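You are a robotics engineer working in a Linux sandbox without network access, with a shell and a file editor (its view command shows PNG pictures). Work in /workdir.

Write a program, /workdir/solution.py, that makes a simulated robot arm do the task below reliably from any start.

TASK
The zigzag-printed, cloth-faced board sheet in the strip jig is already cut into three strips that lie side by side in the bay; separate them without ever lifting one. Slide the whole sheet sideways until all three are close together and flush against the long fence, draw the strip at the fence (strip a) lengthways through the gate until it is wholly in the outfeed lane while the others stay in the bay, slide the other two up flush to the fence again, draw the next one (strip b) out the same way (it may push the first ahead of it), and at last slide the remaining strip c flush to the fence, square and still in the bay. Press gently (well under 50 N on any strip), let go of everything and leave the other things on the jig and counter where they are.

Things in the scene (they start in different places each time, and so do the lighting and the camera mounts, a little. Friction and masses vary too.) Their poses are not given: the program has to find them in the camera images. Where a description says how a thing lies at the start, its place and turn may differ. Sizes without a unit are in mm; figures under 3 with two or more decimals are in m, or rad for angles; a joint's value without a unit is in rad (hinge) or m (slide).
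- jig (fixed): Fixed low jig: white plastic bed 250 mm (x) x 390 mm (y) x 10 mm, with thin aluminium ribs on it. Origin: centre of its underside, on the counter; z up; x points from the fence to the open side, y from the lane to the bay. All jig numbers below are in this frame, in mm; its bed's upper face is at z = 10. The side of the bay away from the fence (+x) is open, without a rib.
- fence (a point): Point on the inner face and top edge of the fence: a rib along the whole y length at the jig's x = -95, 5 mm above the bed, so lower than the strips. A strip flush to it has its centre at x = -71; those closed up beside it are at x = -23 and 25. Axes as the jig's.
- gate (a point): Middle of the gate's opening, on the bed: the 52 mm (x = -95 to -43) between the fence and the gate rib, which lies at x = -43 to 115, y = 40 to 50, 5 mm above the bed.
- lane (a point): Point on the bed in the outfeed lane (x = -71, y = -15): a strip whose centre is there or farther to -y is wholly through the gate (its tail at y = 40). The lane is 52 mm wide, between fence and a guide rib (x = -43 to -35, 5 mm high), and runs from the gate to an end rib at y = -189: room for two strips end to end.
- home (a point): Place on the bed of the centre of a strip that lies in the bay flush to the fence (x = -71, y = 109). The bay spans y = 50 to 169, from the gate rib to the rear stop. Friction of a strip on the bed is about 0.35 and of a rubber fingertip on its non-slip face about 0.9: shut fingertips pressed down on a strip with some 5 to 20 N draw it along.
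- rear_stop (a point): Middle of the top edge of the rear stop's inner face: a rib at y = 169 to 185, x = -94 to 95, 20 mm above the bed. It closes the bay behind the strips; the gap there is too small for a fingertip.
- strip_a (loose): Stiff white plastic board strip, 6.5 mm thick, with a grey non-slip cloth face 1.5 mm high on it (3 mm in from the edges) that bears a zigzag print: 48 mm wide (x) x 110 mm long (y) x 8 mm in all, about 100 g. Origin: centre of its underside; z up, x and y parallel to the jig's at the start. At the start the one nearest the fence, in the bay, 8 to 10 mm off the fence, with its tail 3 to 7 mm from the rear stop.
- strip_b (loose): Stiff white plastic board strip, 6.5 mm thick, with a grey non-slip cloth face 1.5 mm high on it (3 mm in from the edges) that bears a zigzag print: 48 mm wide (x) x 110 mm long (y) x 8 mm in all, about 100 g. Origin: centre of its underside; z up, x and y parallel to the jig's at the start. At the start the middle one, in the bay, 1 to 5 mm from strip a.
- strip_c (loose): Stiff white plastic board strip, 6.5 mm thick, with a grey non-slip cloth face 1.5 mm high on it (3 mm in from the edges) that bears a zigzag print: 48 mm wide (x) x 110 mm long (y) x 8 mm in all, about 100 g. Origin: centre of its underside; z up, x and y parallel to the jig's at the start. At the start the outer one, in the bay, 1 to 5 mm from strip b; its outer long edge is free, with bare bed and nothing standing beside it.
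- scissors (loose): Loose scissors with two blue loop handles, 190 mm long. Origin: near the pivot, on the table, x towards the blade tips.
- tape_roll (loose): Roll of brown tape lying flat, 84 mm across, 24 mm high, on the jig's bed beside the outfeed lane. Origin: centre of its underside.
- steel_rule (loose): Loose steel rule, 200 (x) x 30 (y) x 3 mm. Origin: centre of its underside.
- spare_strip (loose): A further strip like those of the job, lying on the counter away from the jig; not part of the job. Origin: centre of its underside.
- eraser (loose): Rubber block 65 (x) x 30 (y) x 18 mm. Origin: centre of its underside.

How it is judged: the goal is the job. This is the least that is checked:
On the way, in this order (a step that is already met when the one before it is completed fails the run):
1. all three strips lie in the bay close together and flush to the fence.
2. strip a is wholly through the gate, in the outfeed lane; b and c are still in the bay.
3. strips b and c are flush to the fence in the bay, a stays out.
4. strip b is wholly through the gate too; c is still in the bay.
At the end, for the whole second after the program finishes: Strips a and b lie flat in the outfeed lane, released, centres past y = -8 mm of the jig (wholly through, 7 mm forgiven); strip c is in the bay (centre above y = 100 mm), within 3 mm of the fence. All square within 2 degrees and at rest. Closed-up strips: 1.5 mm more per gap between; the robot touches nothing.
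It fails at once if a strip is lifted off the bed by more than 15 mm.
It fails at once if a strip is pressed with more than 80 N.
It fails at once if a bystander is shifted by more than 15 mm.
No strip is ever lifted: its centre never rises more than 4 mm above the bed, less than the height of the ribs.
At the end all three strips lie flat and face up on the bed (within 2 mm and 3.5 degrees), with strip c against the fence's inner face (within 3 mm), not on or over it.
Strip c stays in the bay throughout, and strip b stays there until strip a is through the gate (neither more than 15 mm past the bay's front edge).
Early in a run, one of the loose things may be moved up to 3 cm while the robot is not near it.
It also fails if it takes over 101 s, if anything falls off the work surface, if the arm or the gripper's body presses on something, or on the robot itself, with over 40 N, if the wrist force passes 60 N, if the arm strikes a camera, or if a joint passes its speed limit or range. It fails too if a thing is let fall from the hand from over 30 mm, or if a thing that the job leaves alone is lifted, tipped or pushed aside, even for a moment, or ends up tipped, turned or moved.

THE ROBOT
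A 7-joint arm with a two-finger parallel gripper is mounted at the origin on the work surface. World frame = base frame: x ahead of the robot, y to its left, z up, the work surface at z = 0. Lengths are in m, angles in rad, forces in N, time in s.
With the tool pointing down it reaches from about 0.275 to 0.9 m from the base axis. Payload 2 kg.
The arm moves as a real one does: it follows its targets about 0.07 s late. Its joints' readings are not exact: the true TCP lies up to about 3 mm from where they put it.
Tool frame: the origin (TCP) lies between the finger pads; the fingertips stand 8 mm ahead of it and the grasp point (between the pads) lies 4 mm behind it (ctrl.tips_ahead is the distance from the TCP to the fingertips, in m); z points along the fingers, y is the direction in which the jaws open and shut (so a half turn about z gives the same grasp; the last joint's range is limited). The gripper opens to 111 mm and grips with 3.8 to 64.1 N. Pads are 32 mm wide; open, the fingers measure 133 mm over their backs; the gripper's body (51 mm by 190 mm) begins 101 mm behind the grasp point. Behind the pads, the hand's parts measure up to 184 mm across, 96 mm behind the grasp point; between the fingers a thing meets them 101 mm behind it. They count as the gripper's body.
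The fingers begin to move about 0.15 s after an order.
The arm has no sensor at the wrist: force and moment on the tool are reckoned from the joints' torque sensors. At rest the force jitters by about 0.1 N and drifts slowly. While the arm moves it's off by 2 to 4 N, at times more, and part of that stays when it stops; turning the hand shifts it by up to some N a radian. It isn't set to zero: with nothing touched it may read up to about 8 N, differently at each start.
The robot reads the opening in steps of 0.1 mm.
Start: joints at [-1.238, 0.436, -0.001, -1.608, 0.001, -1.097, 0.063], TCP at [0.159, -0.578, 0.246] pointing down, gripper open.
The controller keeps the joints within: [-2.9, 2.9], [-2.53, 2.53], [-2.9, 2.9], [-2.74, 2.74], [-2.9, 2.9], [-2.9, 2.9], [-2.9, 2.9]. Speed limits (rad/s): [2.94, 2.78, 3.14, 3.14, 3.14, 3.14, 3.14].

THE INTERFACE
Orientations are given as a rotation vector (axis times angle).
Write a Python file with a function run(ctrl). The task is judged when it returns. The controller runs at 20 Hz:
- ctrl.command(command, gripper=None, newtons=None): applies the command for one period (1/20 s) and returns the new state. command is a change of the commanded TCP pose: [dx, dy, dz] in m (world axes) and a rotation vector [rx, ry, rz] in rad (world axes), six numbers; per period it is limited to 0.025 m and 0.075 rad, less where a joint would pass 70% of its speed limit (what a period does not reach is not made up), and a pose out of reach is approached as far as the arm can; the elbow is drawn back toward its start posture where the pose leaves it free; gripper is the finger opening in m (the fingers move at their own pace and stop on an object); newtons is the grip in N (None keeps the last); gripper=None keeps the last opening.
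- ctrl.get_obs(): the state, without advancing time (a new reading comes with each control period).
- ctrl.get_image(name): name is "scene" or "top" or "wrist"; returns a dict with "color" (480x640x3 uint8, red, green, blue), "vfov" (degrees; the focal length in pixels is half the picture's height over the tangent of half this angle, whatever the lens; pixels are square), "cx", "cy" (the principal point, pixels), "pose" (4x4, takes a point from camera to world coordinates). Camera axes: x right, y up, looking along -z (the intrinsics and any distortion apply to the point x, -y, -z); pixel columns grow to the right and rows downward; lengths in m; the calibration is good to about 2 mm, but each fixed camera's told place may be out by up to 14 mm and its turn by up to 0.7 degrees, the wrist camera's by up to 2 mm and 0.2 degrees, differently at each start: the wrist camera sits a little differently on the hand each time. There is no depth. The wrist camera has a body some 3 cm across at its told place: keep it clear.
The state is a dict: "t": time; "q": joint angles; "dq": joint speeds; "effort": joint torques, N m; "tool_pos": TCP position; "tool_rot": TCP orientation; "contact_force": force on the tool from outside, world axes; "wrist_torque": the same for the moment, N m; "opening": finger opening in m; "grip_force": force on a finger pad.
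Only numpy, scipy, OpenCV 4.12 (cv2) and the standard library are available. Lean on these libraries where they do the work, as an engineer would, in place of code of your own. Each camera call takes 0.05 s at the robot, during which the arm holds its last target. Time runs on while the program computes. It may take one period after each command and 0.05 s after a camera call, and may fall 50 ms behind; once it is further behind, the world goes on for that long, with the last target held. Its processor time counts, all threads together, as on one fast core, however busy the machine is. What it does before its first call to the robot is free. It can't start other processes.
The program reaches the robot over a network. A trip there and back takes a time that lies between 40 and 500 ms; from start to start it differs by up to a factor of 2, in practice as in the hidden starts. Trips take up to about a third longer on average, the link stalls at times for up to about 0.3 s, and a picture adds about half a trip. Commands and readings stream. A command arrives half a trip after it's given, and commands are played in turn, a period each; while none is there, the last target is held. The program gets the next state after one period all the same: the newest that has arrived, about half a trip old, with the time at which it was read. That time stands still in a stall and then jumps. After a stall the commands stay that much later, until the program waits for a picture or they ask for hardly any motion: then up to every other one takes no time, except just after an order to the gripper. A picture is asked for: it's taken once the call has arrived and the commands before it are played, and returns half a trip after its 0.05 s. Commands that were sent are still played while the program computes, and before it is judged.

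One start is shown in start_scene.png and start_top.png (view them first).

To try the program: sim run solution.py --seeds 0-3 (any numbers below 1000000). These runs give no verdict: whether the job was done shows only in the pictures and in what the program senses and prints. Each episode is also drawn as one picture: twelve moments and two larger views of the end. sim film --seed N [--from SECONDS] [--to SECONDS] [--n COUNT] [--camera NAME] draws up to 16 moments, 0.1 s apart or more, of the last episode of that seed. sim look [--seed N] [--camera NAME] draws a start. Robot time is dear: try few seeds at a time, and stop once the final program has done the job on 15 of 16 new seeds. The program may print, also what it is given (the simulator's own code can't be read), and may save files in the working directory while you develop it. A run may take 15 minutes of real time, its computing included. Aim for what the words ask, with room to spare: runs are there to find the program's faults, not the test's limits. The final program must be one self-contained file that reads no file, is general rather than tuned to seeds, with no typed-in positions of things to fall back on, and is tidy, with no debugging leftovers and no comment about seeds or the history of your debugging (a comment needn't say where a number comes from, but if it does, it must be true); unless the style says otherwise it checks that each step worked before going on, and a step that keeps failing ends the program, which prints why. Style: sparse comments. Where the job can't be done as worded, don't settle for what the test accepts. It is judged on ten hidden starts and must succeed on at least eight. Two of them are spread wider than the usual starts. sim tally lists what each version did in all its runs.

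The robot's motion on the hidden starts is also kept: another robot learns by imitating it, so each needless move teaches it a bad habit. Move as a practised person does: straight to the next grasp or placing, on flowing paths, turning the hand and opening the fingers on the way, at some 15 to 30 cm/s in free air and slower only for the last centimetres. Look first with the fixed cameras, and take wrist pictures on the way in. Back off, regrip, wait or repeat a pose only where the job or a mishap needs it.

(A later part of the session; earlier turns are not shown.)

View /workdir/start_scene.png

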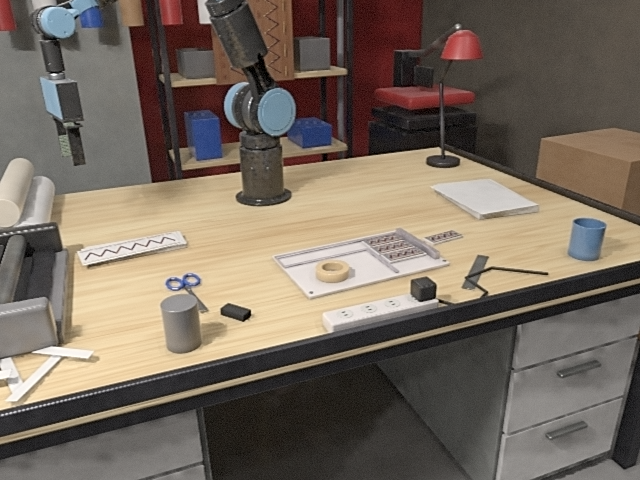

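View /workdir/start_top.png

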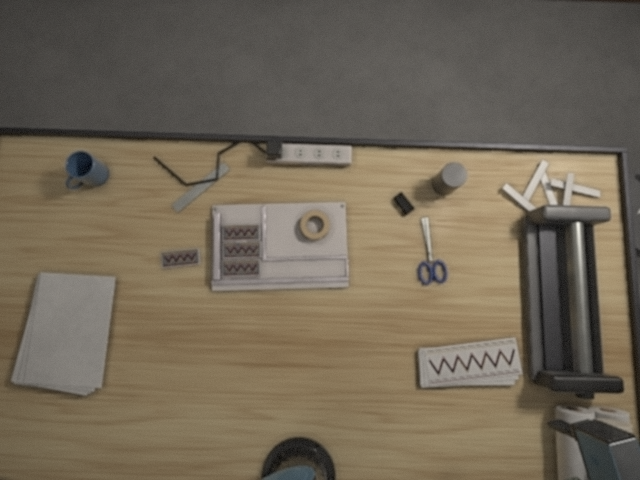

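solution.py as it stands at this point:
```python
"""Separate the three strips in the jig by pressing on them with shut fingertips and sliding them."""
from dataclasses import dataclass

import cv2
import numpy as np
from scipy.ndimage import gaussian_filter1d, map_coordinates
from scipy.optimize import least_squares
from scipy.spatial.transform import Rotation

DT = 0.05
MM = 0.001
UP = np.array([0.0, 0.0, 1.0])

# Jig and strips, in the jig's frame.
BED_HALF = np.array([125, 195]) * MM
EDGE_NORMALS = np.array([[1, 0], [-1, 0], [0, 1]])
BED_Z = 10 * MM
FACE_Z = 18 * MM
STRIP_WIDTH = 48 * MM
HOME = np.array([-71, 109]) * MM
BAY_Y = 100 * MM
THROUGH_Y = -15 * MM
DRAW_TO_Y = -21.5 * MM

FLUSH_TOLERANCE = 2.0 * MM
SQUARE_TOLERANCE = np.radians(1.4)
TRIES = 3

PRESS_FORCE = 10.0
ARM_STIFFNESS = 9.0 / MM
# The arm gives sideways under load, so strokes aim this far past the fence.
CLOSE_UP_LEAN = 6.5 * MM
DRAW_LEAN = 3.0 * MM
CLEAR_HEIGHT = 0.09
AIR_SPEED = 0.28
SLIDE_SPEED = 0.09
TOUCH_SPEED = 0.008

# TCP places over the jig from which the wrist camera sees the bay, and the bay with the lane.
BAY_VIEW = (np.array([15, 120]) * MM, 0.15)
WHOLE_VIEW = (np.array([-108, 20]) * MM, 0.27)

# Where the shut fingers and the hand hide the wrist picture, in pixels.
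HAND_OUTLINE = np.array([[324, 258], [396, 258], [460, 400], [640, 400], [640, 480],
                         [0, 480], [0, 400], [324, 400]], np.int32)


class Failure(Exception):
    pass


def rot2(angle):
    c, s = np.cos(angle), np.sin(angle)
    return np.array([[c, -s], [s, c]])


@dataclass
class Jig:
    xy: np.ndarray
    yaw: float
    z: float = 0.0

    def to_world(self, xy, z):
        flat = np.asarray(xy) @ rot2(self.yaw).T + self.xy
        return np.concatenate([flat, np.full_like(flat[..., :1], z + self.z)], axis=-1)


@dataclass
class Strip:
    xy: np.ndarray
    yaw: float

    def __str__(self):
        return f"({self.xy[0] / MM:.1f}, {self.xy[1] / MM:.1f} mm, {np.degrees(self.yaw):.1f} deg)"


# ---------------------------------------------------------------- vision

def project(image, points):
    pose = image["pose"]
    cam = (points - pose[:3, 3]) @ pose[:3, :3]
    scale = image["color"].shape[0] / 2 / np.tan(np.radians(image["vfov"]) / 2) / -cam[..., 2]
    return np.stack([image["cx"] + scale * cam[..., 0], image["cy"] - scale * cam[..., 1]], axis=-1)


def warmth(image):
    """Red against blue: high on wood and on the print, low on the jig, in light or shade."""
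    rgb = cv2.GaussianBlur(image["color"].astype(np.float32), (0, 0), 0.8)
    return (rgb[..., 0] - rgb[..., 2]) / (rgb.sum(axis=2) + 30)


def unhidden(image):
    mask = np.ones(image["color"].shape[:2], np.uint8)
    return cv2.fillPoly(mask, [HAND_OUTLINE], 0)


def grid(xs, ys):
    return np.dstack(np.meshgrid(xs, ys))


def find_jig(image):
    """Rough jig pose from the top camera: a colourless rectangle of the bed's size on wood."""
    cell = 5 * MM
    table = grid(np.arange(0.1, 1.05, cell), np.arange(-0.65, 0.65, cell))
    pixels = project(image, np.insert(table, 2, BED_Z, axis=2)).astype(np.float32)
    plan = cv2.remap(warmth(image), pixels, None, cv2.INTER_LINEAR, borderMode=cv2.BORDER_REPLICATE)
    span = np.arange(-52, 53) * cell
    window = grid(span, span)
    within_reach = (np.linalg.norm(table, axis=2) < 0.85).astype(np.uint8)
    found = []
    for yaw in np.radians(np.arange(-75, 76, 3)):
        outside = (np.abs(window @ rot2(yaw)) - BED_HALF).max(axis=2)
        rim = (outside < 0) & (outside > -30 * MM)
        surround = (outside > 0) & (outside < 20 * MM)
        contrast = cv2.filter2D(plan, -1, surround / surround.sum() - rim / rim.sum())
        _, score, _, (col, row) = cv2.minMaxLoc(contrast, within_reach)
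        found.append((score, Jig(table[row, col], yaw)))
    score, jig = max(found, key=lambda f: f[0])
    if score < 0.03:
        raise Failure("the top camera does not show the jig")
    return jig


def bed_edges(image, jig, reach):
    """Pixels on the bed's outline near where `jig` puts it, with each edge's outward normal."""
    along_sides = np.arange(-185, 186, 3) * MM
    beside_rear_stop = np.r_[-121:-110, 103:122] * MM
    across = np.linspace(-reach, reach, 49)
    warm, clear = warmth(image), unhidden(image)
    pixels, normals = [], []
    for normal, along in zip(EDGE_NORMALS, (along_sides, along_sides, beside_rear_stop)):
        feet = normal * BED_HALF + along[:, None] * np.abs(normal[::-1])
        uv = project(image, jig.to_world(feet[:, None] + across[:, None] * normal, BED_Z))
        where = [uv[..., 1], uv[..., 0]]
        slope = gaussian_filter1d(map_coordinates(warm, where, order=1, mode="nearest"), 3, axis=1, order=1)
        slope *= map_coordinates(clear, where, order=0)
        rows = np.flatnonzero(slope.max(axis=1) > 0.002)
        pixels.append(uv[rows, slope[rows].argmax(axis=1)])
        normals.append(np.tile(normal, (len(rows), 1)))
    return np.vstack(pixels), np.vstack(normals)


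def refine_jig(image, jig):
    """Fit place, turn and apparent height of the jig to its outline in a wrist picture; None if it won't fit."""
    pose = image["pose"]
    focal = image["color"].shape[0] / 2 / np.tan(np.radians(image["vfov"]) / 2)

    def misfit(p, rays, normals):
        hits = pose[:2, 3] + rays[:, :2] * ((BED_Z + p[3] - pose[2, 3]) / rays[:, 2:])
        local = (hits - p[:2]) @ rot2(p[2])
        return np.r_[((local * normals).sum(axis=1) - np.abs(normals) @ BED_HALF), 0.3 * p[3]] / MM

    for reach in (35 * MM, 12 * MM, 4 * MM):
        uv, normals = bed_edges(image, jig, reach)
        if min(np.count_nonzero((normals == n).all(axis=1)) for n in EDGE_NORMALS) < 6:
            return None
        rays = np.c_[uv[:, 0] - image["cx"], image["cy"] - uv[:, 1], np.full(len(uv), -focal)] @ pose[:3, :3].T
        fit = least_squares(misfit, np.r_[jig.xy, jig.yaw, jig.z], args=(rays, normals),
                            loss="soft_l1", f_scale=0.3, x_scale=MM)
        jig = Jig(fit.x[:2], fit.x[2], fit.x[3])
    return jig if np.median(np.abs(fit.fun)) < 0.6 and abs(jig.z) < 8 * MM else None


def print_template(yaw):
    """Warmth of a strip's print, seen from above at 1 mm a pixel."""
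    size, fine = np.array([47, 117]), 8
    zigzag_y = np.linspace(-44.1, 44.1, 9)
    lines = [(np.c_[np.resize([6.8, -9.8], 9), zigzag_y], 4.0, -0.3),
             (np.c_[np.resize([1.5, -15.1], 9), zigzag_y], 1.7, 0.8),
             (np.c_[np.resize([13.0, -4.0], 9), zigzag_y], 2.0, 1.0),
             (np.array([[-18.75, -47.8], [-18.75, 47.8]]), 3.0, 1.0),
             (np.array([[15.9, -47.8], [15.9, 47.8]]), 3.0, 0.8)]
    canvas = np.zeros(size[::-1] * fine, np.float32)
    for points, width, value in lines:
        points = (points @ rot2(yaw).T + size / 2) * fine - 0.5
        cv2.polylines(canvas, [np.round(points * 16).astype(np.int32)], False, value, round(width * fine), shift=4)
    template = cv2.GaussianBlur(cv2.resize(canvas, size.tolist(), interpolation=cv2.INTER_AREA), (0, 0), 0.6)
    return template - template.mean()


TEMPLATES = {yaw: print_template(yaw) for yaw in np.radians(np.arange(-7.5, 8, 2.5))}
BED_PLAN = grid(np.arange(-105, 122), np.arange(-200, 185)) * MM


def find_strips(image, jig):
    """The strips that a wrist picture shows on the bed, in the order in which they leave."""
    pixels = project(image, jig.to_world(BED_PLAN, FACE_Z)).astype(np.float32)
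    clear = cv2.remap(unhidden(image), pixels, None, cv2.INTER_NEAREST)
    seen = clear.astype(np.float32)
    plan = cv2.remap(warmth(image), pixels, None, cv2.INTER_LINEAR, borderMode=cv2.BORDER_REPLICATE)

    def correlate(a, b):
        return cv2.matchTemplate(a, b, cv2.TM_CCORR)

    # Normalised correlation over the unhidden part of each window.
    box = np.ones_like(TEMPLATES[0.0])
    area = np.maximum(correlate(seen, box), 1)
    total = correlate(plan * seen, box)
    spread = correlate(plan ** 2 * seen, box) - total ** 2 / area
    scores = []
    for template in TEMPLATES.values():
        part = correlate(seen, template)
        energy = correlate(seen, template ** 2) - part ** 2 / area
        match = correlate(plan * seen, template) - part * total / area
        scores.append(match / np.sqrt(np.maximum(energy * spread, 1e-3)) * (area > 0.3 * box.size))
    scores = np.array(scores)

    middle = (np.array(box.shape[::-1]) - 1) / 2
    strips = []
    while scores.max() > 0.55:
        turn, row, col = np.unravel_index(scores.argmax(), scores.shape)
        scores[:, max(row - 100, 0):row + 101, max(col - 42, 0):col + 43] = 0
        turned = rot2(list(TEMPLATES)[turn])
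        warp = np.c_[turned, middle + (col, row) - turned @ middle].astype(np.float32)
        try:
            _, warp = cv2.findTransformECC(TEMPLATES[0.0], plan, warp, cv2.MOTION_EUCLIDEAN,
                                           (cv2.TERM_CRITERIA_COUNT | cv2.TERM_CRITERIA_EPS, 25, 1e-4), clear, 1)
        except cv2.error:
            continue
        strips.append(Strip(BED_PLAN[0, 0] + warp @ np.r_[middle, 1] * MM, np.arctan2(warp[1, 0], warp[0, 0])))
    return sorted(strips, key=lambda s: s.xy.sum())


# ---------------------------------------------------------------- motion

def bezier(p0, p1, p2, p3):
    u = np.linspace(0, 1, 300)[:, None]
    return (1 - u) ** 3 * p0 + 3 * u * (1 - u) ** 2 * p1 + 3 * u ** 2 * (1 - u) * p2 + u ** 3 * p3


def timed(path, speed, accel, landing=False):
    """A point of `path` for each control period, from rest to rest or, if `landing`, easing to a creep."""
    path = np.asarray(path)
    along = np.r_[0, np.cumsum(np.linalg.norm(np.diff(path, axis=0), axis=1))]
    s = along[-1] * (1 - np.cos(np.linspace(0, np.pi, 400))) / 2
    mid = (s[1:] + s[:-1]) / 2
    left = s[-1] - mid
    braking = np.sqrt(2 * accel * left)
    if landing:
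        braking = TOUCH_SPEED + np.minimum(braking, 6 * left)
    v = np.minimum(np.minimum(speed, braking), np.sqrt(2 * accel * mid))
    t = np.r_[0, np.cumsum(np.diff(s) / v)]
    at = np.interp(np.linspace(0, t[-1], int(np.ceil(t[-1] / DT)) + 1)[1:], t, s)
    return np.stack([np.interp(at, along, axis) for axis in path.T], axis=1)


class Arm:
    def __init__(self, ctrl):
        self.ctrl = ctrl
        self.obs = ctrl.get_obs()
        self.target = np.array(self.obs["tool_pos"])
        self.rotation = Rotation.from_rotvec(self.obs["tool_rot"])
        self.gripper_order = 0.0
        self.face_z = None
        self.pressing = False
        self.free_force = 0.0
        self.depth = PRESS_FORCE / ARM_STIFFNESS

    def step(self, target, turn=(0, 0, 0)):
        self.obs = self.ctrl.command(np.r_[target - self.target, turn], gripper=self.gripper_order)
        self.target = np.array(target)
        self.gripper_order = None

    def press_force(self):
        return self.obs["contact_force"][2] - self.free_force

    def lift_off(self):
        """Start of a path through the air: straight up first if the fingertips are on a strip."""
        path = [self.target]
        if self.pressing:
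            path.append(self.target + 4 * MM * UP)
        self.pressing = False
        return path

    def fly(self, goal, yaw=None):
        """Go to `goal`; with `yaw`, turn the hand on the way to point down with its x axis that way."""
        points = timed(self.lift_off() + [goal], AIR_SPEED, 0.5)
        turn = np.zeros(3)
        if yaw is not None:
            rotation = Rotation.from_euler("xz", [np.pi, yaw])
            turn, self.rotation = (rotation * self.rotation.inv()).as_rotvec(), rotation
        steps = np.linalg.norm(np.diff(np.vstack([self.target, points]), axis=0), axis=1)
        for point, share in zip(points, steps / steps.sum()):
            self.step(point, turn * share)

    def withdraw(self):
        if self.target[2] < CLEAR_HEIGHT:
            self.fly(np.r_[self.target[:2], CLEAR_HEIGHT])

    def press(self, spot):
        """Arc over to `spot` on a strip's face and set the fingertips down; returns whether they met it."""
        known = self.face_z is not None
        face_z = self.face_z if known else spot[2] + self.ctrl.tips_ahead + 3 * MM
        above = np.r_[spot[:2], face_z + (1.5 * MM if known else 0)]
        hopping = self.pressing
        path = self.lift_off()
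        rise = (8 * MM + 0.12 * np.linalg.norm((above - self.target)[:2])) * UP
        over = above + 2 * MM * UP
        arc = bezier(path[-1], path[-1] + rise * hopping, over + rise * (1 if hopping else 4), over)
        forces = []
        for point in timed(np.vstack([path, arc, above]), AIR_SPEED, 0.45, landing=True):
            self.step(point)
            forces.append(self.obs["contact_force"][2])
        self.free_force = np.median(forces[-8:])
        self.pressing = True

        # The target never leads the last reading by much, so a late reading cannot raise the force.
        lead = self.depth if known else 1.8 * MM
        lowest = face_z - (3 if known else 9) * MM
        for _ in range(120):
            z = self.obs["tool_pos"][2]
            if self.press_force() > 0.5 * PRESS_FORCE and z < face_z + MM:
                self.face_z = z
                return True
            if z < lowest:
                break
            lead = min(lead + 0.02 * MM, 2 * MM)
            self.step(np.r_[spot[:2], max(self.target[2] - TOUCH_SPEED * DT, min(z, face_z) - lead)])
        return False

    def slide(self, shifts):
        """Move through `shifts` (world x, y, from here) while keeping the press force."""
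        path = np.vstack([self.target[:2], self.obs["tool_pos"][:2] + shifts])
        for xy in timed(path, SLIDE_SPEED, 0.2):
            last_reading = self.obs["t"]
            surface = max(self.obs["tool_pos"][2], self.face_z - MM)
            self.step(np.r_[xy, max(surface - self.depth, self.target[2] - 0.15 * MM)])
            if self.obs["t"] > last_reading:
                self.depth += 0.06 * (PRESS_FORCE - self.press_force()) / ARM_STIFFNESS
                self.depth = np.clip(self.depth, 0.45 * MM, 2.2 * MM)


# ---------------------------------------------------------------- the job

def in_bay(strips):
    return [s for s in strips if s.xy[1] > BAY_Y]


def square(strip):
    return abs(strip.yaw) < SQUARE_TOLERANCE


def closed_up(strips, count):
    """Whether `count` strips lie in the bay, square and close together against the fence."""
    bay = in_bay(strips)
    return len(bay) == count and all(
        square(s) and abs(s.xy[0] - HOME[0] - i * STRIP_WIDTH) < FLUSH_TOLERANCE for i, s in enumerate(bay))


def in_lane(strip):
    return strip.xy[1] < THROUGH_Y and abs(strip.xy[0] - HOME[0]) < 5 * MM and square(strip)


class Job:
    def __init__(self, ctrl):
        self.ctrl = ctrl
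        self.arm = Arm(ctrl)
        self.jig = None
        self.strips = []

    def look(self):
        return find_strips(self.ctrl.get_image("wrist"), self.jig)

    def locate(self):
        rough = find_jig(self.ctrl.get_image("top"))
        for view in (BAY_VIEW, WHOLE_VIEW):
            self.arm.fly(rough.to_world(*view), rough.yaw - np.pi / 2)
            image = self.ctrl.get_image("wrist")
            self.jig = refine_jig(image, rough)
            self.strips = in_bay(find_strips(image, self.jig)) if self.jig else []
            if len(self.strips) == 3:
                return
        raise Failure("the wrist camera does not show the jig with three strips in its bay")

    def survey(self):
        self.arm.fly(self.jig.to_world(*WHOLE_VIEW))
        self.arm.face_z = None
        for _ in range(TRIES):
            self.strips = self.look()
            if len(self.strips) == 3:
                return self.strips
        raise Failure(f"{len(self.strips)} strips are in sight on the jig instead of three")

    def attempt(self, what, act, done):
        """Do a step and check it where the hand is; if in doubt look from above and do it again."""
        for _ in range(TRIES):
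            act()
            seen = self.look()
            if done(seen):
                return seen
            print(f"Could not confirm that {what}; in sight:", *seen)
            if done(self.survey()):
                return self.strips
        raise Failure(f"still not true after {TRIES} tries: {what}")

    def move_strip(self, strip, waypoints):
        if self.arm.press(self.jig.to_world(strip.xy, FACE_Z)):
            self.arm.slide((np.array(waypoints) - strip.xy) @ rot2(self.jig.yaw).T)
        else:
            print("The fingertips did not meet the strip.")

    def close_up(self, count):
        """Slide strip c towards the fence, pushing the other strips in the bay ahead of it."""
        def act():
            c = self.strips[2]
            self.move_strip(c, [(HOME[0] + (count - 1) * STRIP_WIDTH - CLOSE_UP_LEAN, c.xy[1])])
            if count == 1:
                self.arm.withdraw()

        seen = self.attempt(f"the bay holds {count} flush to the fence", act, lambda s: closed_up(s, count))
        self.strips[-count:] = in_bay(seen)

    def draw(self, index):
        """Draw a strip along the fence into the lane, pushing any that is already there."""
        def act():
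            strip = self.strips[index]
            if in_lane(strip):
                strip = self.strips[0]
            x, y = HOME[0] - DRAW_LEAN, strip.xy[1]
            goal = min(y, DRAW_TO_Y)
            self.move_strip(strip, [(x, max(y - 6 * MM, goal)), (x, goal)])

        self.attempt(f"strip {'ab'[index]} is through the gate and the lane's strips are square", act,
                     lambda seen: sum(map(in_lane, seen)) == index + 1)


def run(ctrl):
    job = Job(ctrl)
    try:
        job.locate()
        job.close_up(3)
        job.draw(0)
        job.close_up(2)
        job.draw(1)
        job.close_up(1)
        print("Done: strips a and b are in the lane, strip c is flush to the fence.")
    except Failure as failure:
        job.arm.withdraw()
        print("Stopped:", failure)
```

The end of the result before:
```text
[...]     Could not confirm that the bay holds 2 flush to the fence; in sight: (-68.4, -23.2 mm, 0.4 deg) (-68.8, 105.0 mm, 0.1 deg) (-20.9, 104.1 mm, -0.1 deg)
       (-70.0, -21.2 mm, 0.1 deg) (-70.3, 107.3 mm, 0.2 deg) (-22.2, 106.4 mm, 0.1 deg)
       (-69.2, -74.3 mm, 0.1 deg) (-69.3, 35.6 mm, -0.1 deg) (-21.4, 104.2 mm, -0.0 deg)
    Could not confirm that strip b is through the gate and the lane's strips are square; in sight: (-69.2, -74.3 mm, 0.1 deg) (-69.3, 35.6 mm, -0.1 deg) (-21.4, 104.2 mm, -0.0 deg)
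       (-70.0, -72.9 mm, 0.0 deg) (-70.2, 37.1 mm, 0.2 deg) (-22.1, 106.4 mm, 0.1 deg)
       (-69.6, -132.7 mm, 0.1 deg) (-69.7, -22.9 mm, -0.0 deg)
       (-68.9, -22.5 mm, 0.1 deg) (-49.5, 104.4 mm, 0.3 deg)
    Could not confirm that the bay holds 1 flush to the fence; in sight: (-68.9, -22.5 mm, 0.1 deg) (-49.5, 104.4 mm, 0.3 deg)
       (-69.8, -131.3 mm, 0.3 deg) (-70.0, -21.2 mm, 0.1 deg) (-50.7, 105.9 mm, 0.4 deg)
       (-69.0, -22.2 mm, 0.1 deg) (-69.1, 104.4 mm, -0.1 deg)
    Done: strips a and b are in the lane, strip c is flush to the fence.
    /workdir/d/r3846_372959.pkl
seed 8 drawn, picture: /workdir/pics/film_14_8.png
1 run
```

```bash
cd /workdir; python3 - <<'E'
s=open('solution.py').read()
def rep(a,b):
    global s
    assert s.count(a)==1,a
    s=s.replace(a,b)
rep('''            if done(seen):
                return seen
            print(f"Could not confirm that {what}; in sight:", *seen)
            if done(self.survey()):
                return self.strips
        raise Failure(f"still not true after {TRIES} tries: {what}")
''','''            if not done(seen):
                print(f"{what}: not confirmed, looking from above")
                seen = self.survey()
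            if done(seen):
                print(f"{what}: done, strips in sight at", *seen)
                return seen
        raise Failure(f"{what} failed {TRIES} times")
''')
rep('''f"the bay holds {count} flush to the fence", act, lambda s: closed_up(s, count))''','''f"Sliding {'abc'[-count:]} to the fence", act, lambda s: closed_up(s, count))''')
rep('''f"strip {'ab'[index]} is through the gate and the lane's strips are square", act,''','''f"Drawing {'ab'[index]} through the gate", act,''')
rep('''            if in_lane(strip):
                strip = self.strips[0]
''','''            if in_lane(strip):  # then it is the one ahead that needs squaring
                strip = self.strips[0]
''')
rep('''"""Move through `shifts` (world x, y, from here) while''','''"""Move through `shifts` (world x, y, from the place of touch) while''')
open('solution.py','w').write(s)
E
sed -n 1,55p solution.py; sed -n '/- motion/,$p' solution.py; sim run solution.py --seeds 100-103
```

```text
"""Separate the three strips in the jig by pressing on them with shut fingertips and sliding them."""
from dataclasses import dataclass

import cv2
import numpy as np
from scipy.ndimage import gaussian_filter1d, map_coordinates
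from scipy.optimize import least_squares
from scipy.spatial.transform import Rotation

DT = 0.05
MM = 0.001
UP = np.array([0.0, 0.0, 1.0])

# Jig and strips, in the jig's frame.
BED_HALF = np.array([125, 195]) * MM
EDGE_NORMALS = np.array([[1, 0], [-1, 0], [0, 1]])
BED_Z = 10 * MM
FACE_Z = 18 * MM
STRIP_WIDTH = 48 * MM
HOME = np.array([-71, 109]) * MM
BAY_Y = 100 * MM
THROUGH_Y = -15 * MM
DRAW_TO_Y = -21.5 * MM

FLUSH_TOLERANCE = 2.0 * MM
SQUARE_TOLERANCE = np.radians(1.4)
TRIES = 3

PRESS_FORCE = 10.0
ARM_STIFFNESS = 9.0 / MM
# The arm gives sideways under load, so strokes aim this far past the fence.
CLOSE_UP_LEAN = 6.5 * MM
DRAW_LEAN = 3.0 * MM
CLEAR_HEIGHT = 0.09
AIR_SPEED = 0.28
SLIDE_SPEED = 0.09
TOUCH_SPEED = 0.008

# TCP places over the jig from which the wrist camera sees the bay, and the bay with the lane.
BAY_VIEW = (np.array([15, 120]) * MM, 0.15)
WHOLE_VIEW = (np.array([-108, 20]) * MM, 0.27)

# Where the shut fingers and the hand hide the wrist picture, in pixels.
HAND_OUTLINE = np.array([[324, 258], [396, 258], [460, 400], [640, 400], [640, 480],
                         [0, 480], [0, 400], [324, 400]], np.int32)


class Failure(Exception):
    pass


def rot2(angle):
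    c, s = np.cos(angle), np.sin(angle)
    return np.array([[c, -s], [s, c]])

# ---------------------------------------------------------------- motion

def bezier(p0, p1, p2, p3):
    u = np.linspace(0, 1, 300)[:, None]
    return (1 - u) ** 3 * p0 + 3 * u * (1 - u) ** 2 * p1 + 3 * u ** 2 * (1 - u) * p2 + u ** 3 * p3


def timed(path, speed, accel, landing=False):
    """A point of `path` for each control period, from rest to rest or, if `landing`, easing to a creep."""
    path = np.asarray(path)
    along = np.r_[0, np.cumsum(np.linalg.norm(np.diff(path, axis=0), axis=1))]
    s = along[-1] * (1 - np.cos(np.linspace(0, np.pi, 400))) / 2
    mid = (s[1:] + s[:-1]) / 2
    left = s[-1] - mid
    braking = np.sqrt(2 * accel * left)
    if landing:
        braking = TOUCH_SPEED + np.minimum(braking, 6 * left)
    v = np.minimum(np.minimum(speed, braking), np.sqrt(2 * accel * mid))
    t = np.r_[0, np.cumsum(np.diff(s) / v)]
    at = np.interp(np.linspace(0, t[-1], int(np.ceil(t[-1] / DT)) + 1)[1:], t, s)
    return np.stack([np.interp(at, along, axis) for axis in path.T], axis=1)


class Arm:
    def __init__(self, ctrl):
        self.ctrl = ctrl
        self.obs = ctrl.get_obs()
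        self.target = np.array(self.obs["tool_pos"])
        self.rotation = Rotation.from_rotvec(self.obs["tool_rot"])
        self.gripper_order = 0.0
        self.face_z = None
        self.pressing = False
        self.free_force = 0.0
        self.depth = PRESS_FORCE / ARM_STIFFNESS

    def step(self, target, turn=(0, 0, 0)):
        self.obs = self.ctrl.command(np.r_[target - self.target, turn], gripper=self.gripper_order)
        self.target = np.array(target)
        self.gripper_order = None

    def press_force(self):
        return self.obs["contact_force"][2] - self.free_force

    def lift_off(self):
        """Start of a path through the air: straight up first if the fingertips are on a strip."""
        path = [self.target]
        if self.pressing:
            path.append(self.target + 4 * MM * UP)
        self.pressing = False
        return path

    def fly(self, goal, yaw=None):
        """Go to `goal`; with `yaw`, turn the hand on the way to point down with its x axis that way."""
        points = timed(self.lift_off() + [goal], AIR_SPEED, 0.5)
        turn = np.zeros(3)
        if yaw is not None:
            rotation = Rotation.from_euler("xz", [np.pi, yaw])
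            turn, self.rotation = (rotation * self.rotation.inv()).as_rotvec(), rotation
        steps = np.linalg.norm(np.diff(np.vstack([self.target, points]), axis=0), axis=1)
        for point, share in zip(points, steps / steps.sum()):
            self.step(point, turn * share)

    def withdraw(self):
        if self.target[2] < CLEAR_HEIGHT:
            self.fly(np.r_[self.target[:2], CLEAR_HEIGHT])

    def press(self, spot):
        """Arc over to `spot` on a strip's face and set the fingertips down; returns whether they met it."""
        known = self.face_z is not None
        face_z = self.face_z if known else spot[2] + self.ctrl.tips_ahead + 3 * MM
        above = np.r_[spot[:2], face_z + (1.5 * MM if known else 0)]
        hopping = self.pressing
        path = self.lift_off()
        rise = (8 * MM + 0.12 * np.linalg.norm((above - self.target)[:2])) * UP
        over = above + 2 * MM * UP
        arc = bezier(path[-1], path[-1] + rise * hopping, over + rise * (1 if hopping else 4), over)
        forces = []
        for point in timed(np.vstack([path, arc, above]), AIR_SPEED, 0.45, landing=True):
            self.step(point)
            forces.append(self.obs["contact_force"][2])
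        self.free_force = np.median(forces[-8:])
        self.pressing = True

        # The target never leads the last reading by much, so a late reading cannot raise the force.
        lead = self.depth if known else 1.8 * MM
        lowest = face_z - (3 if known else 9) * MM
        for _ in range(120):
            z = self.obs["tool_pos"][2]
            if self.press_force() > 0.5 * PRESS_FORCE and z < face_z + MM:
                self.face_z = z
                return True
            if z < lowest:
                break
            lead = min(lead + 0.02 * MM, 2 * MM)
            self.step(np.r_[spot[:2], max(self.target[2] - TOUCH_SPEED * DT, min(z, face_z) - lead)])
        return False

    def slide(self, shifts):
        """Move through `shifts` (world x, y, from the place of touch) while keeping the press force."""
        path = np.vstack([self.target[:2], self.obs["tool_pos"][:2] + shifts])
        for xy in timed(path, SLIDE_SPEED, 0.2):
            last_reading = self.obs["t"]
            surface = max(self.obs["tool_pos"][2], self.face_z - MM)
            self.step(np.r_[xy, max(surface - self.depth, self.target[2] - 0.15 * MM)])
            if self.obs["t"] > last_reading:
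                self.depth += 0.06 * (PRESS_FORCE - self.press_force()) / ARM_STIFFNESS
                self.depth = np.clip(self.depth, 0.45 * MM, 2.2 * MM)


# ---------------------------------------------------------------- the job

def in_bay(strips):
    return [s for s in strips if s.xy[1] > BAY_Y]


def square(strip):
    return abs(strip.yaw) < SQUARE_TOLERANCE


def closed_up(strips, count):
    """Whether `count` strips lie in the bay, square and close together against the fence."""
    bay = in_bay(strips)
    return len(bay) == count and all(
        square(s) and abs(s.xy[0] - HOME[0] - i * STRIP_WIDTH) < FLUSH_TOLERANCE for i, s in enumerate(bay))


def in_lane(strip):
    return strip.xy[1] < THROUGH_Y and abs(strip.xy[0] - HOME[0]) < 5 * MM and square(strip)


class Job:
    def __init__(self, ctrl):
        self.ctrl = ctrl
        self.arm = Arm(ctrl)
        self.jig = None
        self.strips = []

    def look(self):
        return find_strips(self.ctrl.get_image("wrist"), self.jig)

    def locate(self):
        rough = find_jig(self.ctrl.get_image("top"))
        for view in (BAY_VIEW, WHOLE_VIEW):
            self.arm.fly(rough.to_world(*view), rough.yaw - np.pi / 2)
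            image = self.ctrl.get_image("wrist")
            self.jig = refine_jig(image, rough)
            self.strips = in_bay(find_strips(image, self.jig)) if self.jig else []
            if len(self.strips) == 3:
                return
        raise Failure("the wrist camera does not show the jig with three strips in its bay")

    def survey(self):
        self.arm.fly(self.jig.to_world(*WHOLE_VIEW))
        self.arm.face_z = None
        for _ in range(TRIES):
            self.strips = self.look()
            if len(self.strips) == 3:
                return self.strips
        raise Failure(f"{len(self.strips)} strips are in sight on the jig instead of three")

    def attempt(self, what, act, done):
        """Do a step and check it where the hand is; if in doubt look from above and do it again."""
        for _ in range(TRIES):
            act()
            seen = self.look()
            if not done(seen):
                print(f"{what}: not confirmed, looking from above")
                seen = self.survey()
            if done(seen):
                print(f"{what}: done, strips in sight at", *seen)
                return seen
        raise Failure(f"{what} failed {TRIES} times")

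    def move_strip(self, strip, waypoints):
        if self.arm.press(self.jig.to_world(strip.xy, FACE_Z)):
            self.arm.slide((np.array(waypoints) - strip.xy) @ rot2(self.jig.yaw).T)
        else:
            print("The fingertips did not meet the strip.")

    def close_up(self, count):
        """Slide strip c towards the fence, pushing the other strips in the bay ahead of it."""
        def act():
            c = self.strips[2]
            self.move_strip(c, [(HOME[0] + (count - 1) * STRIP_WIDTH - CLOSE_UP_LEAN, c.xy[1])])
            if count == 1:
                self.arm.withdraw()

        seen = self.attempt(f"Sliding {'abc'[-count:]} to the fence", act, lambda s: closed_up(s, count))
        self.strips[-count:] = in_bay(seen)

    def draw(self, index):
        """Draw a strip along the fence into the lane, pushing any that is already there."""
        def act():
            strip = self.strips[index]
            if in_lane(strip):  # then it is the one ahead that needs squaring
                strip = self.strips[0]
            x, y = HOME[0] - DRAW_LEAN, strip.xy[1]
            goal = min(y, DRAW_TO_Y)
            self.move_strip(strip, [(x, max(y - 6 * MM, goal)), (x, goal)])

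        self.attempt(f"Drawing {'ab'[index]} through the gate", act,
                     lambda seen: sum(map(in_lane, seen)) == index + 1)


def run(ctrl):
    job = Job(ctrl)
    try:
        job.locate()
        job.close_up(3)
        job.draw(0)
        job.close_up(2)
        job.draw(1)
        job.close_up(1)
        print("Done: strips a and b are in the lane, strip c is flush to the fence.")
    except Failure as failure:
        job.arm.withdraw()
        print("Stopped:", failure)
seed 100: ran (22.42 s, 0.17 s of it while the program computed)
  peaks (forces smoothed over 0.04 s; joint_speed as a share of its limit): {'wrist_N': 20.42, 'joint_speed': 0.24}
  printed:
    Sliding abc to the fence: done, strips in sight at (-71.0, 106.6 mm, 0.2 deg) (-22.8, 109.3 mm, 0.2 deg) (25.4, 110.2 mm, -0.1 deg)
    Drawing a through the gate: done, strips in sight at (-71.1, -19.0 mm, -0.1 deg)
    Sliding bc to the fence: done, strips in sight at (-70.5, -20.3 mm, 0.3 deg) (-70.8, 109.1 mm, 0.2 deg) (-22.5, 110.1 mm, -0.1 deg)
    Drawing b through the gate: done, strips in sight at (-71.1, -130.6 mm, 0.1 deg) (-71.1, -20.3 mm, -0.1 deg)
    Sliding c to the fence: done, strips in sight at (-70.6, -20.5 mm, 0.0 deg) (-70.6, 110.5 mm, -0.1 deg)
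    Done: strips a and b are in the lane, strip c is flush to the fence.
seed 101: ran (22.44 s, 0.07 s of it while the program computed)
  peaks (forces smoothed over 0.04 s; joint_speed as a share of its limit): {'wrist_N': 21.26, 'joint_speed': 0.26}
  printed:
    Sliding abc to the fence: done, strips in sight at (-70.7, 106.3 mm, 0.2 deg) (-22.6, 109.6 mm, 0.1 deg) (25.6, 106.2 mm, -0.1 deg)
    Drawing a through the gate: done, strips in sight at (-71.6, -18.7 mm, -0.1 deg)
    Sliding bc to the fence: done, strips in sight at (-70.3, -20.1 mm, 0.3 deg) (-70.6, 109.5 mm, 0.1 deg) (-22.4, 106.3 mm, -0.1 deg)
    Drawing b through the gate: done, strips in sight at (-71.7, -130.8 mm, 0.1 deg) (-71.6, -20.5 mm, -0.1 deg)
    Sliding c to the fence: done, strips in sight at (-70.5, -20.3 mm, -0.1 deg) (-70.4, 106.8 mm, -0.1 deg)
    Done: strips a and b are in the lane, strip c is flush to the fence.
seed 102: ran (22.62 s, 0.2 s of it while the program computed)
  peaks (forces smoothed over 0.04 s; joint_speed as a share of its limit): {'wrist_N': 20.16, 'joint_speed': 0.23}
  printed:
    Sliding abc to the fence: done, strips in sight at (-71.0, 106.5 mm, 0.1 deg) (-22.8, 107.3 mm, 0.1 deg) (25.5, 109.2 mm, -0.2 deg)
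    Drawing a through the gate: done, strips in sight at (-71.4, -18.7 mm, -0.2 deg)
    Sliding bc to the fence: done, strips in sight at (-70.3, -19.6 mm, 0.3 deg) (-70.7, 106.7 mm, 0.1 deg) (-22.4, 108.7 mm, -0.2 deg)
    Drawing b through the gate: done, strips in sight at (-71.8, -129.4 mm, 0.0 deg) (-71.7, -19.0 mm, -0.3 deg)
    Sliding c to the fence: done, strips in sight at (-70.5, -18.9 mm, 0.0 deg) (-70.4, 109.0 mm, -0.2 deg)
    Done: strips a and b are in the lane, strip c is flush to the fence.
seed 103: ran (21.88 s, 0.12 s of it while the program computed)
  peaks (forces smoothed over 0.04 s; joint_speed as a share of its limit): {'wrist_N': 17.9, 'joint_speed': 0.2}
  printed:
    Sliding abc to the fence: done, strips in sight at (-71.6, 106.5 mm, 0.1 deg) (-23.4, 107.5 mm, 0.1 deg) (24.9, 109.0 mm, -0.2 deg)
    Drawing a through the gate: done, strips in sight at (-72.4, -20.0 mm, -0.3 deg)
    Sliding bc to the fence: done, strips in sight at (-71.1, -20.8 mm, 0.3 deg) (-71.3, 107.2 mm, 0.1 deg) (-23.0, 108.7 mm, -0.2 deg)
    Drawing b through the gate: done, strips in sight at (-72.5, -130.5 mm, 0.1 deg) (-72.4, -20.1 mm, -0.2 deg)
    Sliding c to the fence: done, strips in sight at (-71.0, -20.2 mm, -0.1 deg) (-70.8, 109.0 mm, -0.1 deg)
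    Done: strips a and b are in the lane, strip c is flush to the fence.
seed 100 drawn, picture: /workdir/pics/film_18_100.png
seed 101 drawn, picture: /workdir/pics/film_18_101.png
seed 102 drawn, picture: /workdir/pics/film_18_102.png
seed 103 drawn, picture: /workdir/pics/film_18_103.png
4 run
```

```bash
cd /workdir; sim run solution.py --seeds 104-109 | grep -v drawn | sed 's/done, strips in sight at//; s/(forces.*limit)//'
```

```text
seed 104: ran (23.36 s, 0.07 s of it while the program computed)
  peaks : {'wrist_N': 19.89, 'joint_speed': 0.25}
  printed:
    Sliding abc to the fence:  (-70.9, 107.7 mm, 0.1 deg) (-22.7, 108.6 mm, 0.1 deg) (25.6, 107.0 mm, -0.2 deg)
    Drawing a through the gate:  (-71.5, -19.8 mm, -0.2 deg)
    Sliding bc to the fence:  (-70.4, -20.8 mm, 0.2 deg) (-70.6, 108.3 mm, 0.1 deg) (-22.3, 106.8 mm, -0.2 deg)
    Drawing b through the gate:  (-71.6, -129.6 mm, 0.0 deg) (-71.4, -19.2 mm, -0.2 deg)
    Sliding c to the fence:  (-70.4, -19.1 mm, 0.0 deg) (-70.4, 107.2 mm, -0.2 deg)
    Done: strips a and b are in the lane, strip c is flush to the fence.
seed 105: ran (7.22 s, 0.08 s of it while the program computed)
  peaks : {'wrist_N': 0.74, 'joint_speed': 0.23}
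  printed:
    Stopped: the wrist camera does not show the jig with three strips in its bay
seed 106: ran (22.17 s, 0.13 s of it while the program computed)
  peaks : {'wrist_N': 19.07, 'joint_speed': 0.23}
  printed:
    Sliding abc to the fence:  (-71.6, 106.7 mm, 0.1 deg) (-23.4, 106.3 mm, 0.1 deg) (25.1, 106.4 mm, -0.3 deg)
    Drawing a through the gate:  (-71.6, -19.6 mm, -0.3 deg)
    Sliding bc to the fence:  (-70.8, -20.5 mm, 0.4 deg) (-71.3, 105.7 mm, 0.1 deg) (-22.8, 105.8 mm, -0.3 deg)
    Drawing b through the gate:  (-72.0, -130.2 mm, -0.0 deg) (-71.8, -19.7 mm, -0.3 deg)
    Sliding c to the fence:  (-70.7, -19.8 mm, 0.1 deg) (-70.6, 106.0 mm, -0.2 deg)
    Done: strips a and b are in the lane, strip c is flush to the fence.
seed 107: ran (22.43 s, 0.17 s of it while the program computed)
  peaks : {'wrist_N': 18.26, 'joint_speed': 0.22}
  printed:
    Sliding abc to the fence:  (-71.2, 106.6 mm, 0.0 deg) (-23.2, 109.1 mm, 0.1 deg) (25.0, 106.0 mm, -0.2 deg)
    Drawing a through the gate:  (-72.6, -20.8 mm, -0.2 deg)
    Sliding bc to the fence:  (-71.0, -21.5 mm, 0.3 deg) (-71.1, 108.3 mm, 0.0 deg) (-22.9, 105.4 mm, -0.2 deg)
    Drawing b through the gate:  (-72.7, -129.9 mm, 0.0 deg) (-72.6, -19.6 mm, -0.2 deg)
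    Sliding c to the fence:  (-70.9, -19.6 mm, -0.1 deg) (-70.7, 105.3 mm, -0.2 deg)
    Done: strips a and b are in the lane, strip c is flush to the fence.
seed 108: ran (22.07 s, 0.06 s of it while the program computed)
  peaks : {'wrist_N': 22.39, 'joint_speed': 0.24}
  printed:
    Sliding abc to the fence:  (-70.7, 106.8 mm, 0.1 deg) (-22.7, 108.9 mm, 0.1 deg) (25.5, 106.9 mm, -0.2 deg)
    Drawing a through the gate:  (-71.4, -19.1 mm, -0.2 deg)
    Sliding bc to the fence:  (-70.5, -20.1 mm, 0.1 deg) (-70.6, 108.6 mm, 0.1 deg) (-22.4, 106.7 mm, -0.2 deg)
    Drawing b through the gate:  (-71.4, -130.4 mm, 0.0 deg) (-71.3, -20.1 mm, -0.2 deg)
    Sliding c to the fence:  (-70.4, -19.6 mm, 0.0 deg) (-70.4, 106.9 mm, -0.1 deg)
    Done: strips a and b are in the lane, strip c is flush to the fence.
seed 109: ran (22.83 s, 0.1 s of it while the program computed)
  peaks : {'wrist_N': 19.94, 'joint_speed': 0.24}
  printed:
    Sliding abc to the fence:  (-70.5, 107.4 mm, 0.1 deg) (-22.4, 110.6 mm, 0.1 deg) (25.9, 107.5 mm, -0.2 deg)
    Drawing a through the gate:  (-70.8, -18.6 mm, -0.1 deg)
    Sliding bc to the fence:  (-70.1, -19.8 mm, 0.1 deg) (-70.3, 110.4 mm, 0.1 deg) (-22.0, 107.5 mm, -0.2 deg)
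    Drawing b through the gate:  (-70.8, -129.8 mm, 0.0 deg) (-70.8, -19.6 mm, -0.2 deg)
    Sliding c to the fence:  (-70.3, -19.9 mm, 0.0 deg) (-70.2, 107.7 mm, -0.2 deg)
    Done: strips a and b are in the lane, strip c is flush to the fence.
6 run
```

```bash
cd /workdir; cat solution.py wrap.py > dev.py; sim run dev.py --seeds 105; f=$(ls -t d/r*|head -1); cp $f d/bad105.pkl; python3 -c "
import cv2,numpy as np,pickle,glob
from solution import warmth
D=pickle.load(open('d/bad105.pkl','rb'))
cv2.imwrite('m.png',np.vstack([np.hstack([w[1]['color'][...,::-1] for w in D['im']]),np.hstack([np.dstack([(warmth(w[1])*1000+50).clip(0,255).astype('u1')]*3) for w in D['im']])]))"
```

View /workdir/m.png

```text
seed 105: ran (7.26 s, 0.12 s of it while the program computed)
  peaks (forces smoothed over 0.04 s; joint_speed as a share of its limit): {'wrist_N': 0.74, 'joint_speed': 0.23}
  printed:
    rough [0.645 0.06 ] 0.0 fine None
    rough [0.645 0.06 ] 0.0 fine None
    Stopped: the wrist camera does not show the jig with three strips in its bay
    /workdir/d/r11270_461445.pkl
seed 105 drawn, picture: /workdir/pics/film_25_105.png
1 run
```

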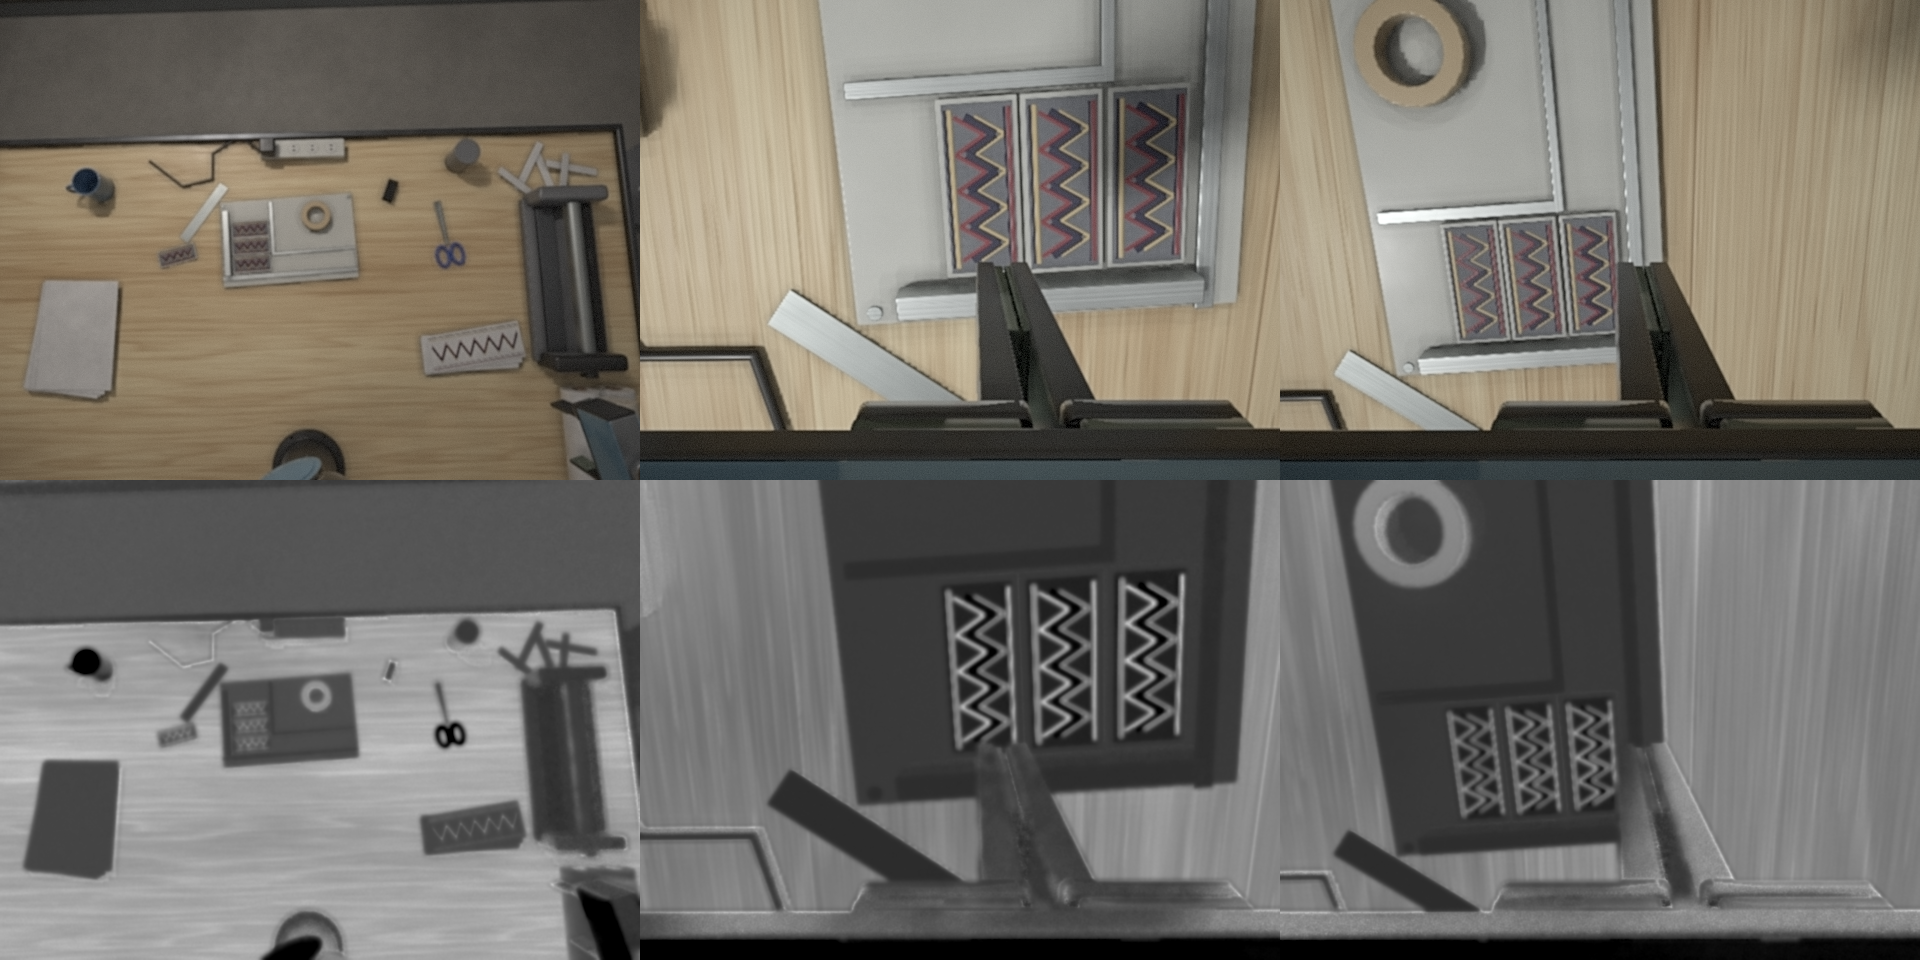

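```bash
cd /workdir; python3 - <<'E'
s=open('solution.py').read()
def rep(a,b):
    global s
    assert s.count(a)==1,a
    s=s.replace(a,b)
i,j=s.index("def find_jig("),s.index("def bed_edges(")
s=s[:i]+'''def match_outline(image, clear, centre, radius, yaws):
    """Best place within `radius` of `centre` for a colourless rectangle of the bed's size on wood."""
    cell, half_window = 5 * MM, 52
    span = np.arange(-half_window, half_window + 1) * cell
    window = grid(span, span)
    cells = half_window + round(radius / cell)
    span = np.arange(-cells, cells + 1) * cell
    table = grid(span, span) + centre
    pixels = project(image, np.insert(table, 2, BED_Z, axis=2)).astype(np.float32)
    seen = cv2.remap(clear, pixels, None, cv2.INTER_NEAREST).astype(np.float32)
    plan = cv2.remap(cv2.blur(warmth(image), (3, 3)), pixels, None, cv2.INTER_LINEAR) * seen
    places = table[half_window:-half_window, half_window:-half_window]
    allowed = (np.linalg.norm(places - centre, axis=2) < radius).astype(np.uint8)

    def band_mean(depth):
        band = np.clip(np.minimum(depth, 25 * MM - depth) / cell, 0, 1).astype(np.float32)
        return correlate(plan, band) / np.maximum(correlate(seen, band), 0.2 * band.sum())

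    found = []
    for yaw in yaws:
        outside = (np.abs(window @ rot2(yaw)) - BED_HALF).max(axis=2)
        _, score, _, (col, row) = cv2.minMaxLoc(band_mean(outside) - band_mean(-outside), allowed)
        found.append((score, Jig(places[row, col], yaw)))
    score, jig = max(found, key=lambda f: f[0])
    return jig if score > 0.025 else None


def find_jig(image):
    """Rough jig pose from the top camera, anywhere in the work area ahead of the robot."""
    clear = np.ones(image["color"].shape[:2], np.uint8)
    jig = match_outline(image, clear, *WORK_AREA, np.radians(np.arange(-75, 76, 3)))
    if jig is None:
        raise Failure("the top camera does not show the jig")
    return jig


'''+s[j:]
rep('''    def correlate(a, b):
        return cv2.matchTemplate(a, b, cv2.TM_CCORR)

''','')
rep('''def match_outline(''','''def correlate(a, b):
    return cv2.matchTemplate(a, b, cv2.TM_CCORR)


def match_outline(''')
rep('''    for reach in (35 * MM, 12 * MM, 4 * MM):
''','''    jig = match_outline(image, unhidden(image), rough.xy, 70 * MM, rough.yaw + np.radians(np.arange(-9, 10, 1.5)))
    if jig is None:
        return None
    for reach in (12 * MM, 6 * MM, 4 * MM):
''')
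rep("def refine_jig(image, jig):","def refine_jig(image, rough):")
rep('''# TCP places''','''# Centre and radius of the part of the counter that is searched for the jig.
WORK_AREA = (np.array([0.52, 0.0]), 0.38)

# TCP places''')
open('solution.py','w').write(s)
E
cat > t7.py <<'E'
from solution import *
import pickle,glob,time
rng=np.random.default_rng(0);np.set_printoptions(precision=2,suppress=True)
for fn in sorted(glob.glob('d/p*.pkl')):
    t=time.process_time();j=find_jig(pickle.load(open(fn,'rb'))['top']);print(j.xy,np.degrees(j.yaw),time.process_time()-t)
for fn in sorted(glob.glob('d/r*.pkl')):
    D=pickle.load(open(fn,'rb'));r=find_jig(D['im'][0][1])
    for k in ((1,2) if '3846_37' in fn or '11270' in fn else (1,)):
        im=D['im'][k][1];t=time.process_time();j=refine_jig(im,r);t=time.process_time()-t
        E=[]
        for i in range(15):
            q=refine_jig(im,Jig(j.xy+rng.uniform(-.04,.04,2),j.yaw+rng.uniform(-.1,.1)))
            E.append([99]*3 if q is None else np.r_[(q.xy-j.xy)*1e3,np.degrees(q.yaw-j.yaw)])
        print(fn,k,'rough err',(r.xy-j.xy)*1e3,np.degrees(r.yaw-j.yaw).round(1),'z',round(j.z*1e3,1),'spread',np.abs(E).max(0),round(t,2),*find_strips(im,j))
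E
python3 t7.py
```

```text
[0.54 0.04] 9.0 0.5278272450000001
[ 0.6  -0.04] -9.0 0.532721108
[ 0.64 -0.08] 3.0000000000000004 0.4350007539999998
[0.58 0.01] -6.000000000000001 0.48764249400000015
[0.52 0.14] -3.0000000000000004 0.4623239909999999
[0.58 0.03] 14.999999999999998 0.5220473680000004
d/r11270_461445.pkl 1 rough err [16.22 11.21] -1.0 z -1.0 spread [0.01 0.01 0.  ] 0.15 (-62.7, 107.9 mm, 0.1 deg) (-11.4, 108.3 mm, 0.2 deg) (38.6, 108.2 mm, 0.0 deg)
d/r11270_461445.pkl 2 rough err [18.09  9.29] -1.0 z 0.7 spread [0.   0.02 0.01] 0.14 (-61.6, 108.1 mm, -0.0 deg) (-10.5, 108.5 mm, 0.2 deg) (39.3, 108.5 mm, -0.0 deg)
d/r1534_889320.pkl 1 rough err [ 1.97 -0.97] -0.4 z -2.0 spread [0.03 0.04 0.01] 0.15 (-62.9, 108.5 mm, -0.3 deg) (-12.2, 111.0 mm, -0.1 deg) (39.6, 110.9 mm, 0.3 deg)
d/r22274_854552.pkl 1 rough err [-0.11 -5.96] -0.1 z -0.7 spread [0.01 0.02 0.01] 0.12 (-62.9, 110.0 mm, -0.1 deg) (-11.5, 108.5 mm, -0.2 deg) (40.0, 109.3 mm, 0.1 deg)
d/r22584_279819.pkl 1 rough err [-0.11 -6.  ] -0.2 z -0.7 spread [0.01 0.02 0.01] 0.15 (-62.9, 110.0 mm, -0.1 deg) (-11.5, 108.5 mm, -0.3 deg) (40.0, 109.3 mm, 0.1 deg)
d/r3846_372959.pkl 1 rough err [ -0.23 -11.72] 0.2 z -0.0 spread [0.02 0.03 0.01] 0.13 (-61.8, 108.7 mm, -0.0 deg) (-12.2, 109.0 mm, -0.1 deg) (38.7, 107.9 mm, -0.1 deg)
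d/r3846_372959.pkl 2 rough err [  1.62 -13.56] 0.3 z 1.0 spread [0.01 0.03 0.01] 0.14 (-61.2, 108.1 mm, -0.0 deg) (-11.7, 108.6 mm, -0.1 deg) (39.1, 107.5 mm, 0.0 deg)
d/r3846_521159.pkl 1 rough err [ -0.15 -11.67] 0.2 z -0.0 spread [0.01 0.01 0.  ] 0.17 (-61.8, 108.7 mm, -0.0 deg) (-12.3, 109.1 mm, -0.0 deg) (38.6, 107.9 mm, -0.1 deg)
d/r47634_535876.pkl 1 rough err [-9.63  0.17] -0.6 z -2.4 spread [0.01 0.02 0.01] 0.14 (-62.4, 110.4 mm, -0.0 deg) (-11.8, 111.0 mm, -0.0 deg) (40.5, 110.7 mm, -0.2 deg)
d/r9577_477831.pkl 1 rough err [-5.15 -5.46] -1.8 z 0.1 spread [0.01 0.02 0.01] 0.14 (-62.5, 110.6 mm, 0.3 deg) (-10.7, 109.0 mm, -0.0 deg) (39.0, 108.8 mm, 0.0 deg)
```

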